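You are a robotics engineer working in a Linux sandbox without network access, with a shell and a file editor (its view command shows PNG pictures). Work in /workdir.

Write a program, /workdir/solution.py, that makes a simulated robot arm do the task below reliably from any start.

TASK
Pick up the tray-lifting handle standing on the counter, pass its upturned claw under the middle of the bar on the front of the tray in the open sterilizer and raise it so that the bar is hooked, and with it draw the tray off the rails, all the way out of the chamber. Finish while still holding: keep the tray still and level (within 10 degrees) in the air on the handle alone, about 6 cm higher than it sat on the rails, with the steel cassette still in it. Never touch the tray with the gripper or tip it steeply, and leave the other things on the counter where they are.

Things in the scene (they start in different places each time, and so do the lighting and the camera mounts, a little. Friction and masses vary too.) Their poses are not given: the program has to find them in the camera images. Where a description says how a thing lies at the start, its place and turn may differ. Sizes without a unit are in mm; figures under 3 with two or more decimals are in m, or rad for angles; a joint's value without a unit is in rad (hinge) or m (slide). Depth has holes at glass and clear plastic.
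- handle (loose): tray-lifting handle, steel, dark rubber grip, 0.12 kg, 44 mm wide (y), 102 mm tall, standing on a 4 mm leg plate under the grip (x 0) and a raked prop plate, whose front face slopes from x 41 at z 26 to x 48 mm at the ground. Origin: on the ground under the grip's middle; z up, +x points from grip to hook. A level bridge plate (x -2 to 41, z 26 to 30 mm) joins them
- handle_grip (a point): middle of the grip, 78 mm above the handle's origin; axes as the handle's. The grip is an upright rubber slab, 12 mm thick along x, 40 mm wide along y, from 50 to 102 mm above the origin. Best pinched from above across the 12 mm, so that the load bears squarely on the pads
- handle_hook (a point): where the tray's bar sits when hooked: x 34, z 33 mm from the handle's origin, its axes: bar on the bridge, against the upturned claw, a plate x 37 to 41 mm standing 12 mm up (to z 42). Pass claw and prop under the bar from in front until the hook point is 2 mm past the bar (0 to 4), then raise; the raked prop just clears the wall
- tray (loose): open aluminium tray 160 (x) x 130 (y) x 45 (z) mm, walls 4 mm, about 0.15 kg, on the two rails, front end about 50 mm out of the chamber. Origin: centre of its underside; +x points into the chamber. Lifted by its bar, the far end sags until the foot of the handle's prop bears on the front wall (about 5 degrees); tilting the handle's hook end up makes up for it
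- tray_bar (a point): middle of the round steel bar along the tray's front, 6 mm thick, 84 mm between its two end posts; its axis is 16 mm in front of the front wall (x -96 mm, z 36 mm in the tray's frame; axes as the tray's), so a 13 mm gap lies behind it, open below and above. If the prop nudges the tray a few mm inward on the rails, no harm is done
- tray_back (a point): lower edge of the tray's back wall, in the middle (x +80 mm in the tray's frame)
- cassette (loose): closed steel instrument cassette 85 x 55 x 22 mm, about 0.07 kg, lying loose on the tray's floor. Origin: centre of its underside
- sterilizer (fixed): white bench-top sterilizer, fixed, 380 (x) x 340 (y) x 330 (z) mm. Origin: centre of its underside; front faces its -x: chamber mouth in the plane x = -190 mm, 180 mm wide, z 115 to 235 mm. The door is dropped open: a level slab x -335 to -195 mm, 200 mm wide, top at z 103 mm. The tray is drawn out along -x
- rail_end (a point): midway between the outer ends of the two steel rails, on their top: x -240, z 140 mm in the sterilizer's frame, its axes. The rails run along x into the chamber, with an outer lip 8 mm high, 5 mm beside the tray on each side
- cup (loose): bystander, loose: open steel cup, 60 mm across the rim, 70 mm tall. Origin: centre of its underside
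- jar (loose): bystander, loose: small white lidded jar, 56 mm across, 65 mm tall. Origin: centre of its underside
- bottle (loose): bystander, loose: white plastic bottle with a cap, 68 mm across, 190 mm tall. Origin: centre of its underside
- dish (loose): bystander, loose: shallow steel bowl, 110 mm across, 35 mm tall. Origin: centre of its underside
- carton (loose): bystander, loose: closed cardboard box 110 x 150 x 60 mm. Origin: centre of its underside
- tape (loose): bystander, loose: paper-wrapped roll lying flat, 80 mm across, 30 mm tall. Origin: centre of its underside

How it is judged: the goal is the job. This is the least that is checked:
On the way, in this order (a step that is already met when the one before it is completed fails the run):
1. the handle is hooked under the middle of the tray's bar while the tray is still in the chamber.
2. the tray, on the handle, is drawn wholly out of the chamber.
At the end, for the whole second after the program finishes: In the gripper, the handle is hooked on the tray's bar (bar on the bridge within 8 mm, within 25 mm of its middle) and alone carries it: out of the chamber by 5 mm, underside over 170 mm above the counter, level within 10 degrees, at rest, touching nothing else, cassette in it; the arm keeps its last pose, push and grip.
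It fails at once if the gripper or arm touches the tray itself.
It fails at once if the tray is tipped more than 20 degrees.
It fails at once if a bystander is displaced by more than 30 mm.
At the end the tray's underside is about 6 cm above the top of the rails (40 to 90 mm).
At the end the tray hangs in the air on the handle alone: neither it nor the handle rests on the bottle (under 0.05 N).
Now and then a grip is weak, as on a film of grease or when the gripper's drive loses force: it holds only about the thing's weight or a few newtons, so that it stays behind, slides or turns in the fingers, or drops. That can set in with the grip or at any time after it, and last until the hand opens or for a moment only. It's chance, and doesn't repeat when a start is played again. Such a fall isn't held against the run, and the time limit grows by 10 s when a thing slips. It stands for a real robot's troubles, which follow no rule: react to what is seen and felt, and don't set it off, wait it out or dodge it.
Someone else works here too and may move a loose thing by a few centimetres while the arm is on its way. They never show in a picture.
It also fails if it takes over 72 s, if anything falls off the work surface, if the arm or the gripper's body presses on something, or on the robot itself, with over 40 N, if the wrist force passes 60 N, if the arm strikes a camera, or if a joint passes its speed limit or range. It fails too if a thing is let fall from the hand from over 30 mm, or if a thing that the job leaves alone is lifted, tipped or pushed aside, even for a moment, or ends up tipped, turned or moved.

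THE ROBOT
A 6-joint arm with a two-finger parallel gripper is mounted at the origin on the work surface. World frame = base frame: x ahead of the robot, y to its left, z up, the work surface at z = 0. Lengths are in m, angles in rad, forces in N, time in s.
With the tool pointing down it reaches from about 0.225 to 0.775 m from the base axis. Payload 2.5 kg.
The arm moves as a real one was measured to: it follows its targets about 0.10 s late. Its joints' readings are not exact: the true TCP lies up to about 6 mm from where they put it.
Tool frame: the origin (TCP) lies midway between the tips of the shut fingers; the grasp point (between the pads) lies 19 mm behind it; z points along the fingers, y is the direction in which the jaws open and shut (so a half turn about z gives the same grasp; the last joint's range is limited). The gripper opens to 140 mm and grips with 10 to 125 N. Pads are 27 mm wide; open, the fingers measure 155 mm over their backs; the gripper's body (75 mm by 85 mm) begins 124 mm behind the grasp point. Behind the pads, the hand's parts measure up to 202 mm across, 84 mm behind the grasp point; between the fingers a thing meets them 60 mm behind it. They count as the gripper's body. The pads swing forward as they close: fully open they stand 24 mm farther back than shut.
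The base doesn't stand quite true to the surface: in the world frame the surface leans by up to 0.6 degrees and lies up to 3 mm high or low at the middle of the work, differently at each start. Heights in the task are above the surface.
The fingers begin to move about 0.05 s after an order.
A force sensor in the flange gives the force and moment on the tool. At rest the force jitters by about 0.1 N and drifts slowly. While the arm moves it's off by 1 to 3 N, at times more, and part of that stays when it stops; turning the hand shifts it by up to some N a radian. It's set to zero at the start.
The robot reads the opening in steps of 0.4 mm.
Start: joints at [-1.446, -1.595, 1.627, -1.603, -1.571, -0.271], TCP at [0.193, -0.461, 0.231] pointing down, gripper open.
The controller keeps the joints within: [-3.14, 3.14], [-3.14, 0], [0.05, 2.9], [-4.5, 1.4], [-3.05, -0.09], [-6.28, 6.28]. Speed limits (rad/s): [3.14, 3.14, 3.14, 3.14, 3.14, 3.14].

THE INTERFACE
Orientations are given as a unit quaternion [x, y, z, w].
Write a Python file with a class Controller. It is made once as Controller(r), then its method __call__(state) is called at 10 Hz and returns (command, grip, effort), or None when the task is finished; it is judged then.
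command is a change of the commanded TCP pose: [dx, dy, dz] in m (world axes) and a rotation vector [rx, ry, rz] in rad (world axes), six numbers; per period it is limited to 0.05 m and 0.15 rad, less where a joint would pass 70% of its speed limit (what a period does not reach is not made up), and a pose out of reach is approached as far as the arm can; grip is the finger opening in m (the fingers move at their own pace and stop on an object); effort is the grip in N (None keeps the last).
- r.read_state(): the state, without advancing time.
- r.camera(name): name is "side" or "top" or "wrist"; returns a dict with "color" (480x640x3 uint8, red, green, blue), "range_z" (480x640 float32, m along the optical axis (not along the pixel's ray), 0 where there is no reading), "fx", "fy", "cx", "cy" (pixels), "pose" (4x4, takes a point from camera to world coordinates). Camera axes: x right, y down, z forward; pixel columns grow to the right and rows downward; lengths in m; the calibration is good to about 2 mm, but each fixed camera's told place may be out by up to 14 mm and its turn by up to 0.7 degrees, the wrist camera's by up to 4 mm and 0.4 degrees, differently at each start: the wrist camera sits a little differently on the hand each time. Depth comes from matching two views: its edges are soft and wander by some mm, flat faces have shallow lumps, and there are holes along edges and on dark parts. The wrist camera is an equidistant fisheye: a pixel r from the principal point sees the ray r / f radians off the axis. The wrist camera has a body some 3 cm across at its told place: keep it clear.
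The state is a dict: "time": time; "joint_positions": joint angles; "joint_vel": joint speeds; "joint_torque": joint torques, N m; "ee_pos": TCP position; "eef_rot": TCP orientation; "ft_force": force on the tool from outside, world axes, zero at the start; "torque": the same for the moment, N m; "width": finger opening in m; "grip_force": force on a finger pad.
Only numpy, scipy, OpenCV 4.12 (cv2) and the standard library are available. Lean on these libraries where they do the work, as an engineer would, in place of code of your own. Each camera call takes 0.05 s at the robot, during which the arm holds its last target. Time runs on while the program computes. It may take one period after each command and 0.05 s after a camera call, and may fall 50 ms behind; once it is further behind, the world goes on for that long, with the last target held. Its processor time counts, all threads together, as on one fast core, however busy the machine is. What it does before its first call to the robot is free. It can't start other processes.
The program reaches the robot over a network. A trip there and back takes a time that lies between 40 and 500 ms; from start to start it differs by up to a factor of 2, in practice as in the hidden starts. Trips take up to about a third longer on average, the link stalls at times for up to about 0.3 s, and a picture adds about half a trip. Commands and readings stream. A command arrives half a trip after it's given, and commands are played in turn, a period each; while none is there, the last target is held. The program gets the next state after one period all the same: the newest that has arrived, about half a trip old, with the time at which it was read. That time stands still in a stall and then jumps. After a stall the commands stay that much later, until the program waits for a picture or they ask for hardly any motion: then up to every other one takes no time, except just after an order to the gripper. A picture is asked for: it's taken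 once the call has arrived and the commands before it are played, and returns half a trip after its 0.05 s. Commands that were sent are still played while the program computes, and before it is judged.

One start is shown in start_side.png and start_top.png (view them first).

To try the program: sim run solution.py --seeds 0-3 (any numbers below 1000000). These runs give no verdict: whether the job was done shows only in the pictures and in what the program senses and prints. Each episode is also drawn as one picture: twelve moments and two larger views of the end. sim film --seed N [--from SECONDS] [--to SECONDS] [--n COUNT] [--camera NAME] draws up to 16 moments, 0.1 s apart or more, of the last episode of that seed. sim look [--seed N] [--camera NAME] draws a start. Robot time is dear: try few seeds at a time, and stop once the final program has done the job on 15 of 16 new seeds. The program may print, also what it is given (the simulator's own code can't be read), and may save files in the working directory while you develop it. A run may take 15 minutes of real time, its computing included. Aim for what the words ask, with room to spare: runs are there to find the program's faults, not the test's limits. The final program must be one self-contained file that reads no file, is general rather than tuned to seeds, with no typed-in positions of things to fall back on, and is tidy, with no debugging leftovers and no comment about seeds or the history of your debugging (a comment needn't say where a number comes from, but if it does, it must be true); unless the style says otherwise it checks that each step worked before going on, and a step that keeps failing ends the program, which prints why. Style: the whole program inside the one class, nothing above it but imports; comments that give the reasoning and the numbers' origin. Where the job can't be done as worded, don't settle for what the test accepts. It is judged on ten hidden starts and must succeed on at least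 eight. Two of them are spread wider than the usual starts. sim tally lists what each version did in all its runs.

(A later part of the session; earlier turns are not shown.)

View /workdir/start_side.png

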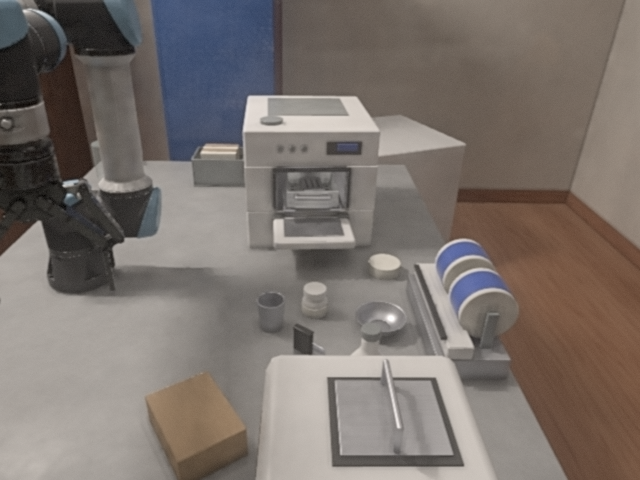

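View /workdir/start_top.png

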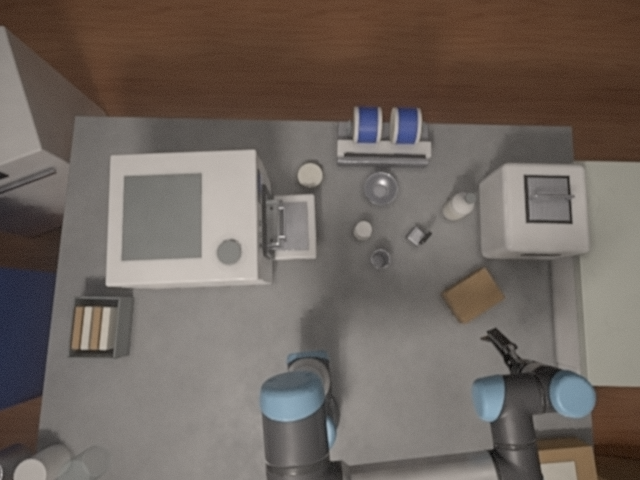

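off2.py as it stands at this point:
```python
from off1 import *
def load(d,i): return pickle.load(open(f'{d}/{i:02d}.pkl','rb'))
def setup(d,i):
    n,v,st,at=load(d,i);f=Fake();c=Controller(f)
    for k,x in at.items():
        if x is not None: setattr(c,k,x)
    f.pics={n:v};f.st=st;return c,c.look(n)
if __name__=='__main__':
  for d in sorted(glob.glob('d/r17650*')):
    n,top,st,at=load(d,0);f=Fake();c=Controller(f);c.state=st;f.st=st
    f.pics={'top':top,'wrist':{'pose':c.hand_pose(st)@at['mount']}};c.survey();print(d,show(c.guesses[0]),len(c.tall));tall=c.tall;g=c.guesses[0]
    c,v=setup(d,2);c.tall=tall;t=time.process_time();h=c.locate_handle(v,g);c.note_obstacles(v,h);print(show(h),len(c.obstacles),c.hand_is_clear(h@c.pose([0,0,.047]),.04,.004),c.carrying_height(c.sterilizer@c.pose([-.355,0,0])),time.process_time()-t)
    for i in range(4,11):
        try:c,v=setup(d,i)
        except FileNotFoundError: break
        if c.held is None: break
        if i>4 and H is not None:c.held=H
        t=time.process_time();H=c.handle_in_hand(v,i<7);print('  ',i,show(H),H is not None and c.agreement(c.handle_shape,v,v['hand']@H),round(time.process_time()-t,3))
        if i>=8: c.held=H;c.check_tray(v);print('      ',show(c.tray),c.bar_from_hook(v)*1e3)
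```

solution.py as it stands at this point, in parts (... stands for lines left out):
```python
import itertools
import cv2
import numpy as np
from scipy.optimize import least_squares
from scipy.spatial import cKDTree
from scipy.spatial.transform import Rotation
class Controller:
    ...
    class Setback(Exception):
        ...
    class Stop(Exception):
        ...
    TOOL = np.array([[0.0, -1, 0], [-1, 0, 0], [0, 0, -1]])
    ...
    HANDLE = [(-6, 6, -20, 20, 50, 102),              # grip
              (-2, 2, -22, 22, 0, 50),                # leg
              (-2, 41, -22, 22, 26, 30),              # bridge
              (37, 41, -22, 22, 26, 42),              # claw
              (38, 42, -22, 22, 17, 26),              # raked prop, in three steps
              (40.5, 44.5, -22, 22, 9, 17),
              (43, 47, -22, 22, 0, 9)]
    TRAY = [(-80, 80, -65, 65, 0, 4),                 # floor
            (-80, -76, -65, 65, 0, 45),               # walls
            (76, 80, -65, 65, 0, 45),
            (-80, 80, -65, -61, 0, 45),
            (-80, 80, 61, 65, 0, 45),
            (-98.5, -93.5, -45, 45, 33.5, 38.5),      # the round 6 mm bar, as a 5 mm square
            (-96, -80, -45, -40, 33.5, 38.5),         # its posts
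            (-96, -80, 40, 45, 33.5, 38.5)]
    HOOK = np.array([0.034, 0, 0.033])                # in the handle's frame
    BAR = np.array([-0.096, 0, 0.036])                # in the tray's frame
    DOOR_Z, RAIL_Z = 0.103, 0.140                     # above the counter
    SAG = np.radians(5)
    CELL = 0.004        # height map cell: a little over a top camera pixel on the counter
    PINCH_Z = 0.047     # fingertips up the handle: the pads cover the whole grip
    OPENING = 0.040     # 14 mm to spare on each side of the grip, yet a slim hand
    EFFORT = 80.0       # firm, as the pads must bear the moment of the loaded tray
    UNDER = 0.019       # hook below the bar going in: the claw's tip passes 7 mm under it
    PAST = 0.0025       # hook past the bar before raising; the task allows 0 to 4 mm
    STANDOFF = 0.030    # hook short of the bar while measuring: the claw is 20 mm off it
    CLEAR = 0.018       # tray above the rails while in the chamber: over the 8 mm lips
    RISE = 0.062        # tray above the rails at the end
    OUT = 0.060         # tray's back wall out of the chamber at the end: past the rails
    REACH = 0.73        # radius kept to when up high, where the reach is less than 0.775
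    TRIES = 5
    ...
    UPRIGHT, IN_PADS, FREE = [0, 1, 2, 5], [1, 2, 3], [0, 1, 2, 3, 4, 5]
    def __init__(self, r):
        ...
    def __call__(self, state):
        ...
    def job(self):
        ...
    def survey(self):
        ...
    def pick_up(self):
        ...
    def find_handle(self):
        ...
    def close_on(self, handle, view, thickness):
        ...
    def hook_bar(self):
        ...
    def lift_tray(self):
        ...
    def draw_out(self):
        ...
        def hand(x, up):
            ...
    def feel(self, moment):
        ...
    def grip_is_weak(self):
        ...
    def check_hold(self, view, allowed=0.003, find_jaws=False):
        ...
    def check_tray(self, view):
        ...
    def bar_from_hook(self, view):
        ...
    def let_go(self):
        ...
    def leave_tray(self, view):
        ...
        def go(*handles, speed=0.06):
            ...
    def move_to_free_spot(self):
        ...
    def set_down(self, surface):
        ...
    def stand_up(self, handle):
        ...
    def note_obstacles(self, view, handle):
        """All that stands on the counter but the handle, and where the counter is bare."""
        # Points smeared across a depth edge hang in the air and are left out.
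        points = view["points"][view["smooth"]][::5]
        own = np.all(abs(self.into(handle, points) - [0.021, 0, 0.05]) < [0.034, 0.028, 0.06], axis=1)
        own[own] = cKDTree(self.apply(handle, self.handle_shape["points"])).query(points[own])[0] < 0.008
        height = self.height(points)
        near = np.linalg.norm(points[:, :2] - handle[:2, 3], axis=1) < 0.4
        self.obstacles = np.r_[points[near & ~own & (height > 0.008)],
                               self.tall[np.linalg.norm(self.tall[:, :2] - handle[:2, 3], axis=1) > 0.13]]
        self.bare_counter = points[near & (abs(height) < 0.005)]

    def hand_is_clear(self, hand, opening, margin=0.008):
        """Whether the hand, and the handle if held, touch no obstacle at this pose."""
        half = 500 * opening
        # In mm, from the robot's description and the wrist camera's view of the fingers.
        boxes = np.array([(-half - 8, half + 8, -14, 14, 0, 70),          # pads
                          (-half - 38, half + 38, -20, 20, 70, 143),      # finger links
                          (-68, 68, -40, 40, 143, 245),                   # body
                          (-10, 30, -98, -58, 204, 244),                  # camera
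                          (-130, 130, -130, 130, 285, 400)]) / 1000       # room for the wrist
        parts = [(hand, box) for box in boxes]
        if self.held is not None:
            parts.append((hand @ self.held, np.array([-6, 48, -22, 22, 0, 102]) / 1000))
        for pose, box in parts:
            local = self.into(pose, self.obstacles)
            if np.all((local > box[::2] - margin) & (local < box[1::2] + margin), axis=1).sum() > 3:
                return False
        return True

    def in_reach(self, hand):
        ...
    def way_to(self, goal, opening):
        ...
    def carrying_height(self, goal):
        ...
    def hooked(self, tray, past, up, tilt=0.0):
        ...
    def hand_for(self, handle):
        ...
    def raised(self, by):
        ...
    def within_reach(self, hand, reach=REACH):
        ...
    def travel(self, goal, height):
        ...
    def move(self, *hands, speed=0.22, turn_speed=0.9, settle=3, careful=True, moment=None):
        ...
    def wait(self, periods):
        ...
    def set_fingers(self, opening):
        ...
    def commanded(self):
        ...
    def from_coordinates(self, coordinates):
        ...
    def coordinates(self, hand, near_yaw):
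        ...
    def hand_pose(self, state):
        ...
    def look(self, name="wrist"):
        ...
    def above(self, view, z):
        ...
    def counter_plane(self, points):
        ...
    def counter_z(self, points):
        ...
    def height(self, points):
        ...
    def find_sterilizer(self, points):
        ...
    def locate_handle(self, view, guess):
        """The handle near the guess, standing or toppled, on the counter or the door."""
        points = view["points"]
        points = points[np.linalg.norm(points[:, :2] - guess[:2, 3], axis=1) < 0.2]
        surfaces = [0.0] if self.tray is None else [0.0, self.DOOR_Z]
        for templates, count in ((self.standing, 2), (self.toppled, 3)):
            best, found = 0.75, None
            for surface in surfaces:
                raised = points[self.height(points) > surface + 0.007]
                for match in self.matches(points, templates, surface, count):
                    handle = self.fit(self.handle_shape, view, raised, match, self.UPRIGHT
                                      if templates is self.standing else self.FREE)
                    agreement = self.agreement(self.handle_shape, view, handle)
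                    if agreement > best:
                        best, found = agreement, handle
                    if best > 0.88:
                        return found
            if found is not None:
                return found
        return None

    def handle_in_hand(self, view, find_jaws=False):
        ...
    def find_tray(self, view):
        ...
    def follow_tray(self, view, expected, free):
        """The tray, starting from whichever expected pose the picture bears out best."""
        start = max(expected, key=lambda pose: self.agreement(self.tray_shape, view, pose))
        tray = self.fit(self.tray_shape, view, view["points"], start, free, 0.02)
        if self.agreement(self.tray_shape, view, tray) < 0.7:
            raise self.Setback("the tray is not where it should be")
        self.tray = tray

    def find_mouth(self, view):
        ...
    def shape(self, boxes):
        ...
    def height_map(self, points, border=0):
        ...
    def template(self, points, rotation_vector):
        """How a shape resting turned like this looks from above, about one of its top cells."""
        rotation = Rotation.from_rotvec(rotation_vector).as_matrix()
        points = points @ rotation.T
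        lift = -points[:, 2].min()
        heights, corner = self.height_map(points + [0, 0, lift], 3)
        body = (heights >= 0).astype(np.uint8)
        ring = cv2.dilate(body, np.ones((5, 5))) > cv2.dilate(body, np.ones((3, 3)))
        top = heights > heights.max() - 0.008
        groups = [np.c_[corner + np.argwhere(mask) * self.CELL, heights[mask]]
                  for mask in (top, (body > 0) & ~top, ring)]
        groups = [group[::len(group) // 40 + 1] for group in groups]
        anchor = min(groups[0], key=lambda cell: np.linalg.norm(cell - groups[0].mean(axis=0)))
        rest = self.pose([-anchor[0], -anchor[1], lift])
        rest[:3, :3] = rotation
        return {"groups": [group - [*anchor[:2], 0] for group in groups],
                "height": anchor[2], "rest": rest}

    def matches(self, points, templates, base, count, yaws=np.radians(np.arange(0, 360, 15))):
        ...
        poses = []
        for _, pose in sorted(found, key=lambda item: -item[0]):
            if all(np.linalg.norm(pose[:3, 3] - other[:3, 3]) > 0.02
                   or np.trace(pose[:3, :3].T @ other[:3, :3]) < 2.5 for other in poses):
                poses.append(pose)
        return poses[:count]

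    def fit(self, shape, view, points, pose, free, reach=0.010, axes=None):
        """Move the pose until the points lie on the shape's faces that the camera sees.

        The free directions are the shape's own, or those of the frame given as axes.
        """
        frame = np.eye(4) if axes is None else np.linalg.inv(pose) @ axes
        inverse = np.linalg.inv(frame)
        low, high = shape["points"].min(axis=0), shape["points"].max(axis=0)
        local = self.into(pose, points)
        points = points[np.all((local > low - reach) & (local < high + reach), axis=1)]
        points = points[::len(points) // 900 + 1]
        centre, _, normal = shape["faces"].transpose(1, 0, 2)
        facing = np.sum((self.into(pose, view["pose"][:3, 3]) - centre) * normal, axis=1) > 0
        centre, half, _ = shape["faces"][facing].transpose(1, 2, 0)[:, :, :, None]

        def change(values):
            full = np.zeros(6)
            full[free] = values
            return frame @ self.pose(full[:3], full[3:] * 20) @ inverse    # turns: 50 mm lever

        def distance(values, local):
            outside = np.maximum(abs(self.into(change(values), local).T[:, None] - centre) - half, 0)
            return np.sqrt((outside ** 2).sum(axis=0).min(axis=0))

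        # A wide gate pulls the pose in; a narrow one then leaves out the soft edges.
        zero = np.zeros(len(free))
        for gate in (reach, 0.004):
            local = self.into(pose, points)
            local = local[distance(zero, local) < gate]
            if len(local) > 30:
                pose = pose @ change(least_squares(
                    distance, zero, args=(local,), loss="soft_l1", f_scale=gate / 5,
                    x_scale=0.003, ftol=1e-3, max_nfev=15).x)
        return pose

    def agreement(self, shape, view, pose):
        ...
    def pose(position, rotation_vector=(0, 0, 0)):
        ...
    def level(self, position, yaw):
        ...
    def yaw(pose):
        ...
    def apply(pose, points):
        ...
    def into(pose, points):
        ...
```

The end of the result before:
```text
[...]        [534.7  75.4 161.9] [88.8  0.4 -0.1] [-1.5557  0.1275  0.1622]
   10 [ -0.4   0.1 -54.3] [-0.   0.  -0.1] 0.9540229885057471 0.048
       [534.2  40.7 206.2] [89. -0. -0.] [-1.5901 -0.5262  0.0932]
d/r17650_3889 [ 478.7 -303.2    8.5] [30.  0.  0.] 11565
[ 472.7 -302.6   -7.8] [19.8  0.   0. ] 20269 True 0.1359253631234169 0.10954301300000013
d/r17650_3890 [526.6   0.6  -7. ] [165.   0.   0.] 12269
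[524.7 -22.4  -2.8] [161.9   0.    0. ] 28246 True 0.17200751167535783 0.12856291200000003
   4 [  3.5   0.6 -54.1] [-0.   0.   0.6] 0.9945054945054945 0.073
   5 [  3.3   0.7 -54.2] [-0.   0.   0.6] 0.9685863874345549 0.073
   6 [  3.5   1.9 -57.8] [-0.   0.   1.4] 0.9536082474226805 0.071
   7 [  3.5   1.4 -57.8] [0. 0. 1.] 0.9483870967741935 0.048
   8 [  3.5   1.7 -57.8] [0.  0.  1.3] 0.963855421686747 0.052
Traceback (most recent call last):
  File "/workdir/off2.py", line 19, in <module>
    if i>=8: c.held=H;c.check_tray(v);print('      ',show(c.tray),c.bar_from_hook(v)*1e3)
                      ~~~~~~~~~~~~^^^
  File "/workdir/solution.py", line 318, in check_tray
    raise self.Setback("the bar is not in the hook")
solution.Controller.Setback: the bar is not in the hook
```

```bash
cd /workdir; sed -i 's/(-130, 130, -130, 130, 285, 400)/(-130, 130, -130, 130, 305, 400)/' solution.py
cat > t.py <<'E'
from off2 import *
d='d/r17650_3885'
n,top,st,at=load(d,0);f=Fake();c=Controller(f);c.state=st;f.st=st
f.pics={'top':top,'wrist':{'pose':c.hand_pose(st)@at['mount']}};c.survey();tall=c.tall;g=c.guesses[0]
c,v=setup(d,2);c.tall=tall;h=c.locate_handle(v,g);c.note_obstacles(v,h);G=h@c.pose([0,0,.047]);print(c.hand_is_clear(G,.04,.004))
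L=c.into(G,c.obstacles)
cv2.imwrite('m.png',np.hstack([scat(L,0,1,(-200,200),(-200,200),2,(-50,300),2),scat(L[abs(L[:,1])<.13],0,2,(-200,200),(-60,340),1,(-130,130),2)]))
E
python3 t.py
```

View /workdir/m.png

```text
True
```

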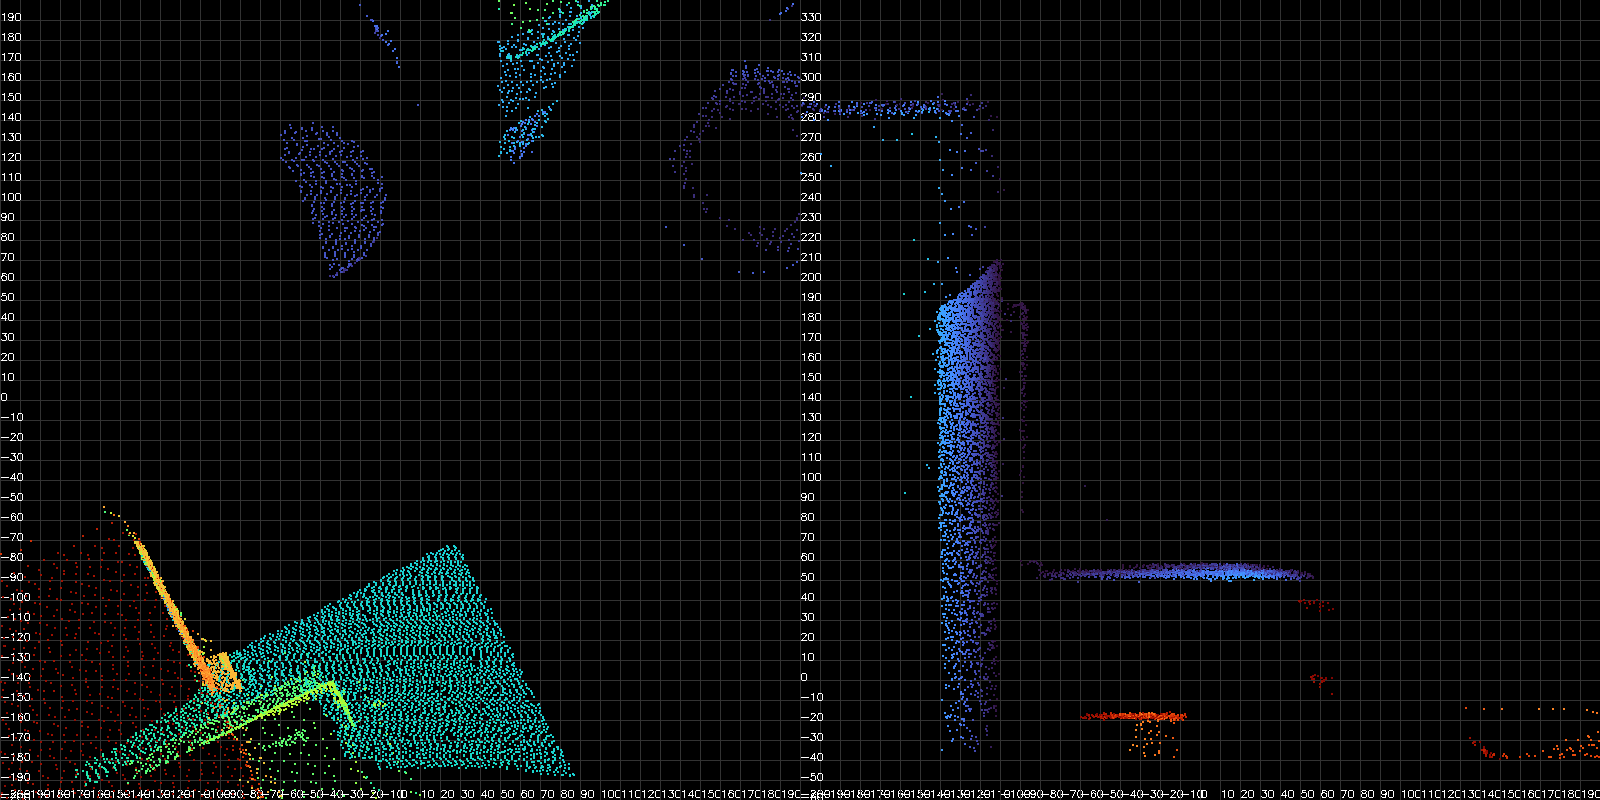

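```bash
cd /workdir; cat > inj.py <<'E'

Logged=Controller
class Controller(Logged):
    stage=None;t0=0;fired=None;over=False
    def mark(s,n):
        s.stage=n;s.t0=s.state['time']
    def hook_bar(s): s.mark('hook');yield from super().hook_bar()
    def lift_tray(s): s.mark('lift');yield from super().lift_tray()
    def draw_out(s): s.mark('draw');yield from super().draw_out()
    def grip_is_weak(s):
        return (KIND=='weak' and s.fired is not None and not s.over) or super().grip_is_weak()
    def __call__(s,st):
        if s.fired is None and s.stage==STAGE and st['time']-s.t0>DELAY: s.fired=0;print('INJECT',st['time'])
        out=super().__call__(st)
        if out is None or s.fired is None: return out
        s.fired+=1
        if s.opening>0: s.over=True
        if KIND=='drop' and s.fired<=N: return out[0],.018,out[2]
        return out
E
cat > mk.sh <<'E'
# name kind stage delay n seed
(cat solution.py wrap.py; echo "KIND,STAGE,DELAY,N='$2','$3',$4,$5"; cat inj.py) > inj_$1.py; sim run inj_$1.py --seeds $6 > out_$1.txt 2>&1
E
sh mk.sh a drop hook 1.6 4 4; sh mk.sh b weak draw 0.6 0 5; sh mk.sh c drop lift 0.9 4 6; cat out_a.txt out_b.txt out_c.txt
```

```text
seed 4: stopped at 11.28 s: the program stopped with an error, or used up its computing time (11.28 s, 0.23 s of it while the program computed)
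  peaks (forces smoothed over 0.04 s; joint_speed as a share of its limit): {'wrist_N': 3.03, 'joint_speed': 0.39}
  printed:
    Traceback (most recent call last):
      File "/workdir/inj_a.py", line 954, in __call__
        out=super().__call__(st)
      File "/workdir/inj_a.py", line 927, in __call__
        pickle.dump(st,s.f);s.f.flush();return super().__call__(st)
                                               ~~~~~~~~~~~~~~~~^^^^
      File "/workdir/inj_a.py", line 95, in __call__
        command = next(self.steps, None)
      File "/workdir/inj_a.py", line 107, in job
        yield from self.pick_up()
      File "/workdir/inj_a.py", line 137, in pick_up
        handle = yield from self.find_handle()
                 ^^^^^^^^^^^^^^^^^^^^^^^^^^^^^
      File "/workdir/inj_a.py", line 183, in find_handle
        handle = self.locate_handle(view, guess)
      File "/workdir/inj_a.py", line 935, in locate_handle
        h=super().locate_handle(v,*a,**k);print('     handle',show(h),None if h is None else round(s.agreement(s.handle_shape,v,h),2));return h
      File "/workdir/inj_a.py", line 704, in locate_handle
        for match in self.matches(points, templates, surface, count):
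                     ~~~~~~~~~~~~^^^^^^^^^^^^^^^^^^^^^^^^^^^^^^^^^^^
      File "/workdir/inj_a.py", line 830, in matches
        good = seen < 0.012 if group[0, 2] < 0 else abs(seen - group[:, 2]) < 0.011
                               ~~~~~^^^^^^
    IndexError: index 0 is out of bounds for axis 0 with size 0
    /workdir/d/r18189_9079
    #0 0.2 survey w139.9 g0 F[0.14 0.04 0.12] M[0.   0.   0.01]
    #1 3.3 find_handle w40.1 g0 F[ 7.2  -0.16 -0.23] M[-0.   -0.2   0.08]
         handle [ 466.1 -285.6   -2.8] [138.7   0.    0. ] 0.9
    #2 4.7 pick_up w40.1 g0 F[7.43 0.41 0.09] M[ 0.02 -0.2   0.08]
         handle [ 466.  -285.2   -2.5] [138.1   0.    0. ] 0.97
    #3 6.3 pick_up w40.1 g0 F[7.37 0.5  0.4 ] M[ 0.01 -0.2   0.09]
    #4 7.4 pick_up w10.6 g78 F[ 7.62  0.43 -1.59] M[ 0.02 -0.22  0.1 ]
         held [  0.8   0.7 -47. ] [-0.   0.   0.4] 0.96
    INJECT 9.0083
    Setback at 9.4 s: the grip has lost its force
    #5 9.8 let_go w0.0 g0 F[ 5.32 -1.84  0.05] M[-0.07 -0.13  0.06]
    #6 11.3 find_handle w40.1 g0 F[ 5.28 -1.04  0.72] M[-0.03 -0.14  0.06]
seed 4 drawn, picture: /workdir/pics/film_9_4.png
1 run
seed 5: ran (19.98 s, 0.8 s of it while the program computed)
  peaks (forces smoothed over 0.04 s; joint_speed as a share of its limit): {'wrist_N': 4.01, 'joint_speed': 0.22}
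  printed:
    /workdir/d/r18214_10051
    #0 0.5 survey w139.9 g0 F[ 0.1  -0.02  0.04] M[-0.01 -0.01  0.  ]
    #1 3.7 find_handle w40.1 g0 F[-2.12 -1.91 -0.14] M[-0.12  0.14  0.09]
         handle [548.2 -99.9  -8.6] [51.3  0.   0. ] 0.94
    #2 5.2 pick_up w40.1 g0 F[-1.41 -0.75  0.51] M[-0.05  0.1   0.06]
         handle [ 548.9 -100.3   -7.9] [51.8  0.   0. ] 0.98
    #3 6.8 pick_up w40.1 g0 F[-1.01 -1.11  0.55] M[-0.05  0.06  0.04]
    #4 8.0 pick_up w10.6 g78 F[-1.22 -1.26 -1.63] M[-0.12  0.12  0.06]
         held [ -0.4   0.8 -46.9] [-0.   0.   1.2] 0.96
    #5 10.1 hook_bar w10.6 g78 F[-1.67 -2.44 -1.25] M[-0.17  0.18  0.09]
         held [ -0.2   0.5 -46.8] [-0.  0.  1.] 0.92
    #6 11.3 hook_bar w10.6 g78 F[-2.01 -2.77 -1.  ] M[-0.17  0.19  0.13]
         held [ -0.5   0.8 -46.8] [0.  0.  1.1] 0.97
    #7 12.6 hook_bar w10.6 g78 F[-2.35 -3.09 -1.23] M[-0.21  0.21  0.14]
         held [ -0.5   1.  -46.8] [-0.   0.   1.3] 0.95
         tray [503.9 189.  134.5] [82.2  0.   0. ] 0.97 bar [-4.05 -4.21 18.74]
    #8 14.3 lift_tray w10.6 g78 F[-2.24 -3.36 -3.77] M[-0.78  0.3   0.14]
         held [ -0.5   0.6 -46.8] [0.  0.  1.2] 0.93
         tray [501.7 188.5 151.6] [82.2  0.  -0.5] 1.0 bar [-0.68  2.64 -0.43]
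    INJECT 14.9583
    Halted at 15.2 s: the grip has lost its force
    #9 15.7 draw_out w10.6 g78 F[-2.1  -2.72 -3.95] M[-0.75  0.3   0.11]
         held [ -0.5   0.5 -46.8] [-0.  0.  1.] 0.93
    Setback at 15.7 s: the grip has lost its force
    #10 16.2 let_go w10.6 g78 F[-2.07 -2.77 -3.73] M[-0.75  0.29  0.13]
         held [ -0.5   0.3 -46.8] [-0.   0.   0.8] 0.95
         tray [491.  133.5 151.6] [81.   0.2 -0.6] 1.0 bar [-0.67  2.95 -0.35]
    #11 18.6 leave_tray w10.6 g78 F[-1.98 -2.49 -0.67] M[-0.15  0.2   0.12]
    Stopped: the tray is not to be seen on its rails
seed 5 drawn, picture: /workdir/pics/film_10_5.png
1 run
seed 6: ran (33.42 s, 1.27 s of it while the program computed)
  peaks (forces smoothed over 0.04 s; joint_speed as a share of its limit): {'wrist_N': 4.17, 'joint_speed': 0.36}
  printed:
    /workdir/d/r18251_11239
    #0 0.3 survey w139.9 g0 F[-0.25 -0.36  0.01] M[0. 0. 0.]
    #1 4.2 find_handle w40.1 g0 F[ 1.8  -2.12 -0.08] M[-0.07 -0.05 -0.02]
         handle [641.6  -1.2  -0.3] [-12.5   0.    0. ] 0.9
    #2 5.6 pick_up w40.1 g0 F[ 1.75 -1.74  0.92] M[-0.02 -0.01 -0.01]
         handle [641.5  -2.    0. ] [-11.5   0.    0. ] 0.85
    #3 7.2 pick_up w40.1 g0 F[ 2.03 -1.9   0.71] M[-0.05 -0.02  0.01]
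    #4 8.4 pick_up w10.6 g78 F[ 1.81 -1.77 -1.5 ] M[-0.06 -0.03 -0.02]
         held [ -0.4   0.4 -46.8] [0. 0. 1.] 0.96
    #5 11.7 hook_bar w10.6 g78 F[-4.33 -0.82 -0.95] M[-0.04  0.22 -0.08]
         held [ -0.7   0.2 -46.8] [0.  0.  0.8] 0.95
    #6 13.1 hook_bar w10.6 g78 F[-4.81 -0.85 -0.97] M[-0.03  0.21 -0.09]
         held [ -0.9   0.3 -46.7] [-0.   0.   0.9] 0.98
    #7 14.5 hook_bar w10.6 g78 F[-4.96 -0.73 -1.17] M[-0.04  0.22 -0.1 ]
         held [ -0.9   0.2 -46.8] [0.  0.  0.8] 0.98
         tray [539.6 291.7 141.6] [79.9  0.   0. ] 1.0 bar [-2.68 -0.55 18.92]
    INJECT 15.45
    #8 16.3 lift_tray w0.0 g0 F[-4.77 -0.37 -0.24] M[-0.17  0.23 -0.09]
         held None None
    Setback at 16.3 s: the handle is not to be seen in the fingers
    #9 16.7 let_go w0.0 g0 F[-4.99 -0.5   0.02] M[-0.19  0.23 -0.09]
    #10 18.4 find_handle w40.1 g0 F[-5.07 -0.22  0.59] M[-0.02  0.18 -0.12]
         handle [520.9 157.  101.2] [67.2  0.   0. ] 0.95
    #11 19.6 pick_up w40.1 g0 F[-3.84 -0.25  0.62] M[-0.03  0.16 -0.05]
         handle [521.2 157.8 101.4] [66.1  0.   0. ] 0.89
    #12 21.4 pick_up w40.1 g0 F[-3.62  0.01  0.6 ] M[-0.02  0.15 -0.06]
    #13 22.5 pick_up w10.6 g78 F[-4.04  0.19 -1.33] M[-0.02  0.14 -0.08]
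         held [ -0.9   1.1 -47. ] [0.  0.  1.6] 0.98
    #14 24.4 hook_bar w10.6 g78 F[-4.37 -0.67 -1.3 ] M[-0.02  0.24 -0.1 ]
         held [ -0.5   1.1 -47. ] [0.  0.  1.5] 0.97
    #15 25.7 hook_bar w10.6 g78 F[-4.58 -0.68 -1.19] M[-0.03  0.24 -0.11]
         held [ -0.4   0.8 -46.9] [0.  0.  1.3] 0.96
    #16 27.1 hook_bar w10.6 g78 F[-5.05 -0.86 -0.83] M[-0.03  0.23 -0.1 ]
         held [ -0.4   1.2 -47. ] [0.  0.  1.7] 0.94
         tray [540.2 291.1 141.5] [79.6  0.   0. ] 1.0 bar [-2.62 -0.27 18.94]
    #17 28.7 lift_tray w10.6 g78 F[-4.68 -0.29 -4.24] M[-0.59  0.39 -0.09]
         held [ -0.4   0.9 -47.1] [0.  0.  1.4] 0.92
         tray [538.8 290.2 159.1] [80. -0.  1.] 1.0 bar [-0.96 -0.16  0.21]
    #18 32.0 draw_out w10.6 g78 F[-5.06 -0.11 -4.11] M[-0.58  0.37 -0.1 ]
         held [ -0.4   0.9 -47. ] [0.  0.  1.3] 0.9
         tray [505.1 117.5 203.7] [79.6  0.2  1.2] 0.99 bar [-0.69  0.19  0.23]
    Done: tray 61 mm out of the chamber, 62 mm above the rails, 1.2 degrees off level
seed 6 drawn, picture: /workdir/pics/film_11_6.png
1 run
```

```bash
cd /workdir; sed -i 's/groups = \[group\[::len(group) \/\/ 40 + 1\] for group in groups\]/groups = [group[::len(group) \/\/ 40 + 1] for group in groups if len(group)]/' solution.py
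cat > t.py <<'E'
from off2 import *
d='d/r18214_10051'
ims=[]
for i in (6,7,11):
    c,v=setup(d,i);T=load(d,7)[3]['tray'];print(i,show(c.tray),show(T))
    L=c.into(T,v['points']);L=L[(L[:,2]>-.02)&(L[:,2]<.06)]
    ims.append(np.vstack([scat(L,0,1,(-140,10),(-90,90),2,(-10,50),4),scat(L[(L[:,0]>-.075)&(L[:,0]<-.04)],1,2,(-75,75),(-20,60),0,(-75,-40),4)]))
cv2.imwrite('m.png',np.hstack(ims))
E
python3 t.py
```

View /workdir/m.png

```text
6 [503.9 190.9 134.9] [80.2  0.   0. ] [504.4 190.6 134.8] [79.7  0.   0. ]
7 [504.4 190.6 134.8] [79.7  0.   0. ] [504.4 190.6 134.8] [79.7  0.   0. ]
11 [491.  133.5 151.6] [81.   0.2 -0.6] [504.4 190.6 134.8] [79.7  0.   0. ]
```

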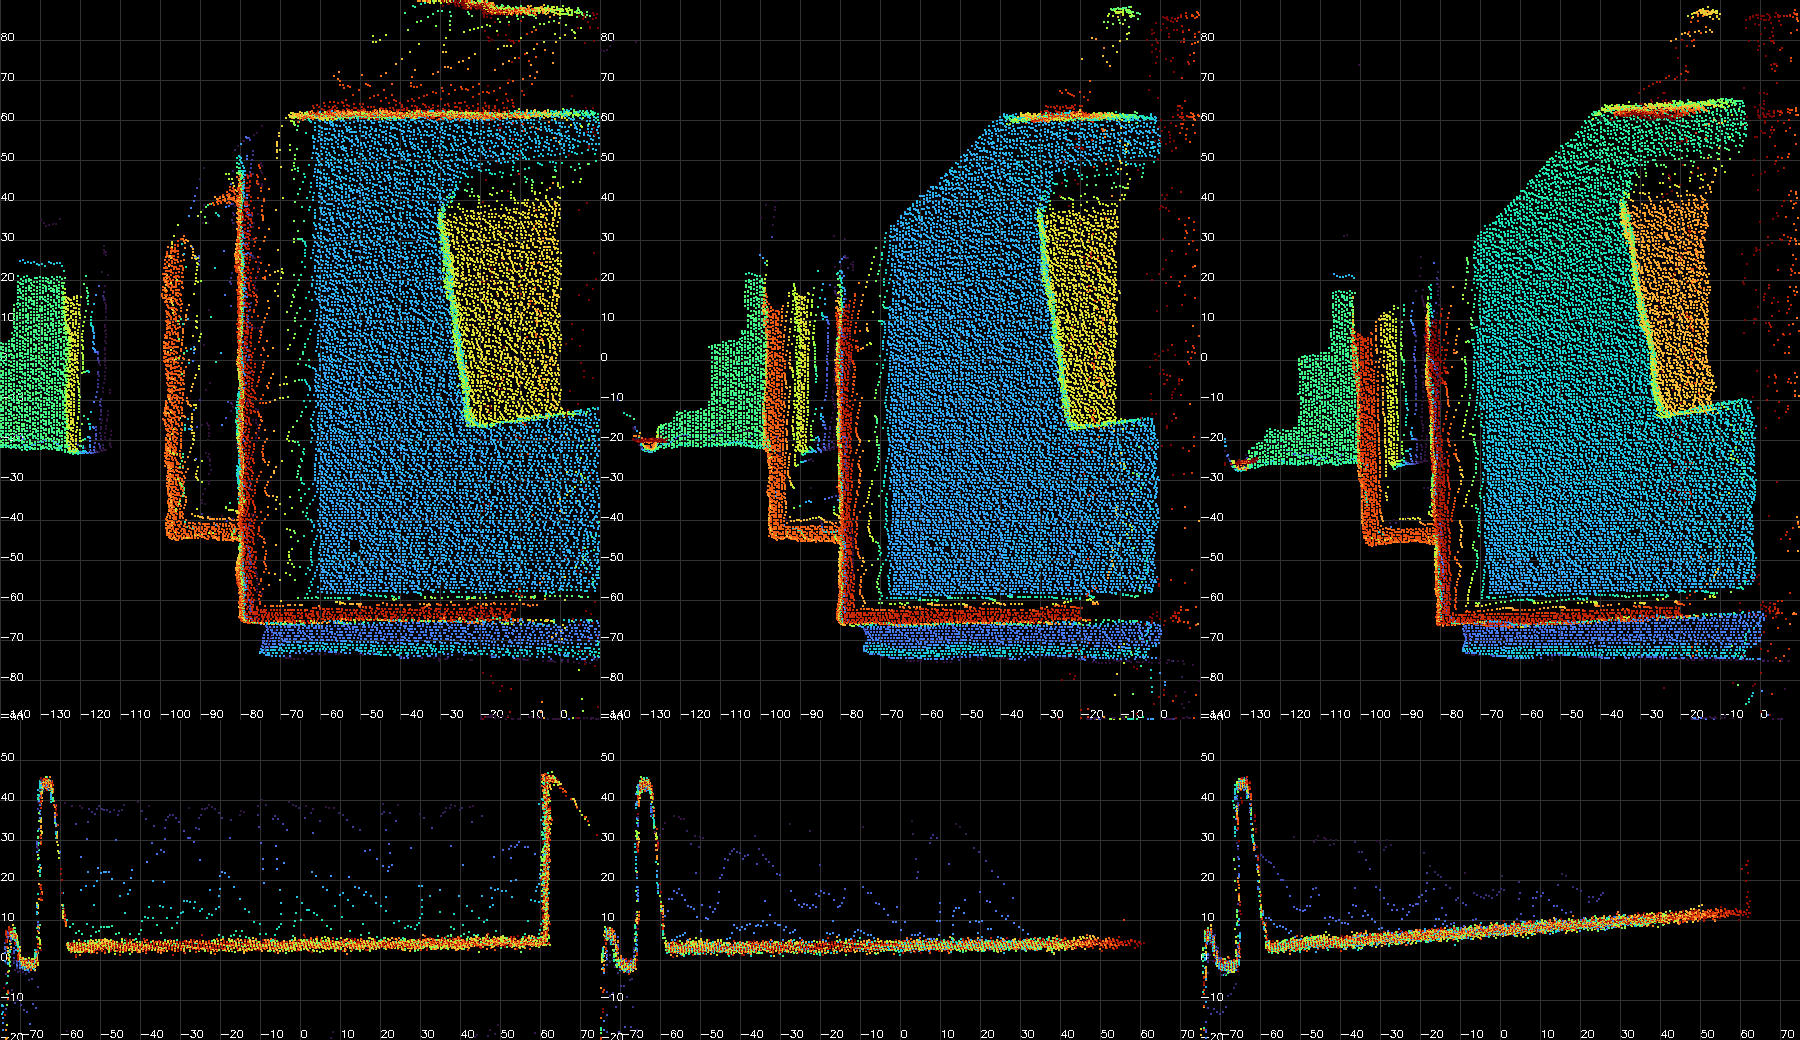

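```bash
cd /workdir; python3 - <<'E'
s=open('solution.py').read()
s=s.replace("free, reach=0.010, axes=None)","free, axes=None)")
s=s.replace("(local > low - reach) & (local < high + reach)","(local > low - 0.01) & (local < high + 0.01)")
s=s.replace("for gate in (reach, 0.004):","for gate in (0.008, 0.004, 0.0025):").replace("A wide gate pulls the pose in; a narrow one then leaves out the soft edges.","A wide gate pulls the pose in; narrower ones leave out neighbours and soft edges.")
s=s.replace('loss="soft_l1", f_scale=gate / 5','loss="cauchy", f_scale=gate / 3').replace("ftol=1e-3, max_nfev=15","ftol=1e-3, max_nfev=10")
s=s.replace("points[::len(points) // 900 + 1]","points[::len(points) // 1200 + 1]")
s=s.replace('''        tray = self.fit(self.tray_shape, view, view["points"], start, free, 0.02)
''','''        points = view["points"]
        points = points[np.all(abs(self.into(start, points)) < [0.12, 0.08, 0.06], axis=1)]
        # The handle's bridge and claw lie right by the bar, and must not be taken for it.
        handle = cKDTree(self.apply(view["hand"] @ self.held, self.handle_shape["points"]))
        points = points[handle.query(points, distance_upper_bound=0.003)[0] > 0.003]
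        tray = self.fit(self.tray_shape, view, points, start, free)
''')
open('solution.py','w').write(s)
E
cat > t.py <<'E'
from off2 import *
rng=np.random.default_rng(0)
for d,ii in [('d/r18214_10051',(6,7,8,9,11)),('d/r18251_11239',(7,17,18)),('d/r17650_3895',(7,9,10,11))]:
  for i in ii:
    c,v=setup(d,i)
    if 'r17650' in d: c.held[0,3]=.0006
    c.held=c.handle_in_hand(v);h=v['hand']@c.held
    free=c.FREE if i>7 else c.UPRIGHT
    T0=c.tray if i<=7 else c.level(c.apply(h,c.HOOK),c.yaw(h))@c.pose([0,0,.019*(i==11 and '5_' not in d and '10051' in d)])@c.pose(-c.BAR)
    E=[];t=time.process_time()
    for k in range(10):
        dl=np.zeros(6);dl[free]=(rng.uniform(-1,1,6)*[.004,.004,.004,.04,.04,.04])[free]
        try:c.follow_tray(v,[T0@c.pose(c.BAR+dl[:3],dl[3:])@c.pose(-c.BAR)],free)
        except c.Setback: print('fail');continue
        E.append(np.r_[c.bar_from_hook(v)*1e3,R.from_matrix(c.tray[:3,:3]).as_euler('ZYX',degrees=True)])
    E=np.array(E);print(d,i,np.median(E,0).round(1),np.ptp(E,axis=0).round(1),round((time.process_time()-t)/10,2))
E
OMP_NUM_THREADS=1 python3 t.py; OMP_NUM_THREADS=1 python3 - <<'E'
import sys;sys.path.insert(0,'/workdir')
from off2 import *
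c,v=setup('d/r18189_9079',6);t=time.process_time();h=c.locate_handle(v,c.guesses[0]);print(show(h),time.process_time()-t, h is not None and c.agreement(c.handle_shape,v,h))
cv2.imwrite('m.png',cv2.resize(v['color'][...,::-1],None,fx=2,fy=2))
E
```

View /workdir/m.png

```text
d/r18214_10051 6 [29.8  0.2 18.9 79.9  0.   0. ] [0.1 0.3 0.1 0.2 0.  0. ] 0.09
d/r18214_10051 7 [-2.7 -0.9 18.8 80.2  0.   0. ] [0.2 0.5 0.1 0.3 0.  0. ] 0.11
d/r18214_10051 8 [-0.4  2.7 -0.5 82.1  0.1 -0.6] [0.2 0.3 0.3 0.2 0.3 0.2] 0.14
d/r18214_10051 9 [-0.5  2.8 -0.3 80.8  0.1 -0.5] [0.2 0.4 0.2 0.2 0.1 0.2] 0.12
d/r18214_10051 11 [-2.3  1.7 22.5 82.  -0.8  4.1] [0.2 0.9 0.3 0.5 0.4 0.1] 0.14
d/r18251_11239 7 [-2.7 -0.  19.  79.9  0.   0. ] [0.1 0.4 0.1 0.3 0.  0. ] 0.12
d/r18251_11239 17 [-0.6  0.2  0.3 79.6  0.1  0.9] [0.1 0.3 0.3 0.2 0.3 0.1] 0.13
d/r18251_11239 18 [-0.6  0.3  0.3 79.5  0.2  1.2] [0.1 0.2 0.2 0.1 0.1 0.2] 0.14
d/r17650_3895 7 [-2.8 -0.4 18.8 87.1  0.   0. ] [0.1 0.6 0.1 0.4 0.  0. ] 0.1
d/r17650_3895 9 [-0.7  0.4 -0.2 86.9 -0.   0. ] [0.1 0.3 0.3 0.2 0.3 0.2] 0.13
d/r17650_3895 10 [-0.8  0.5 -0.1 87.7  0.3 -0. ] [0.1 0.3 0.2 0.2 0.1 0.1] 0.12
d/r17650_3895 11 [-0.8  0.5 -0.2 87.7 -0.  -0.1] [0.2 0.3 0.3 0.1 0.2 0.2] 0.13
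[567.3 -54.    2.5] [ -59.7  -89.3 -175.6] 0.414978893 0.9152542372881356
```

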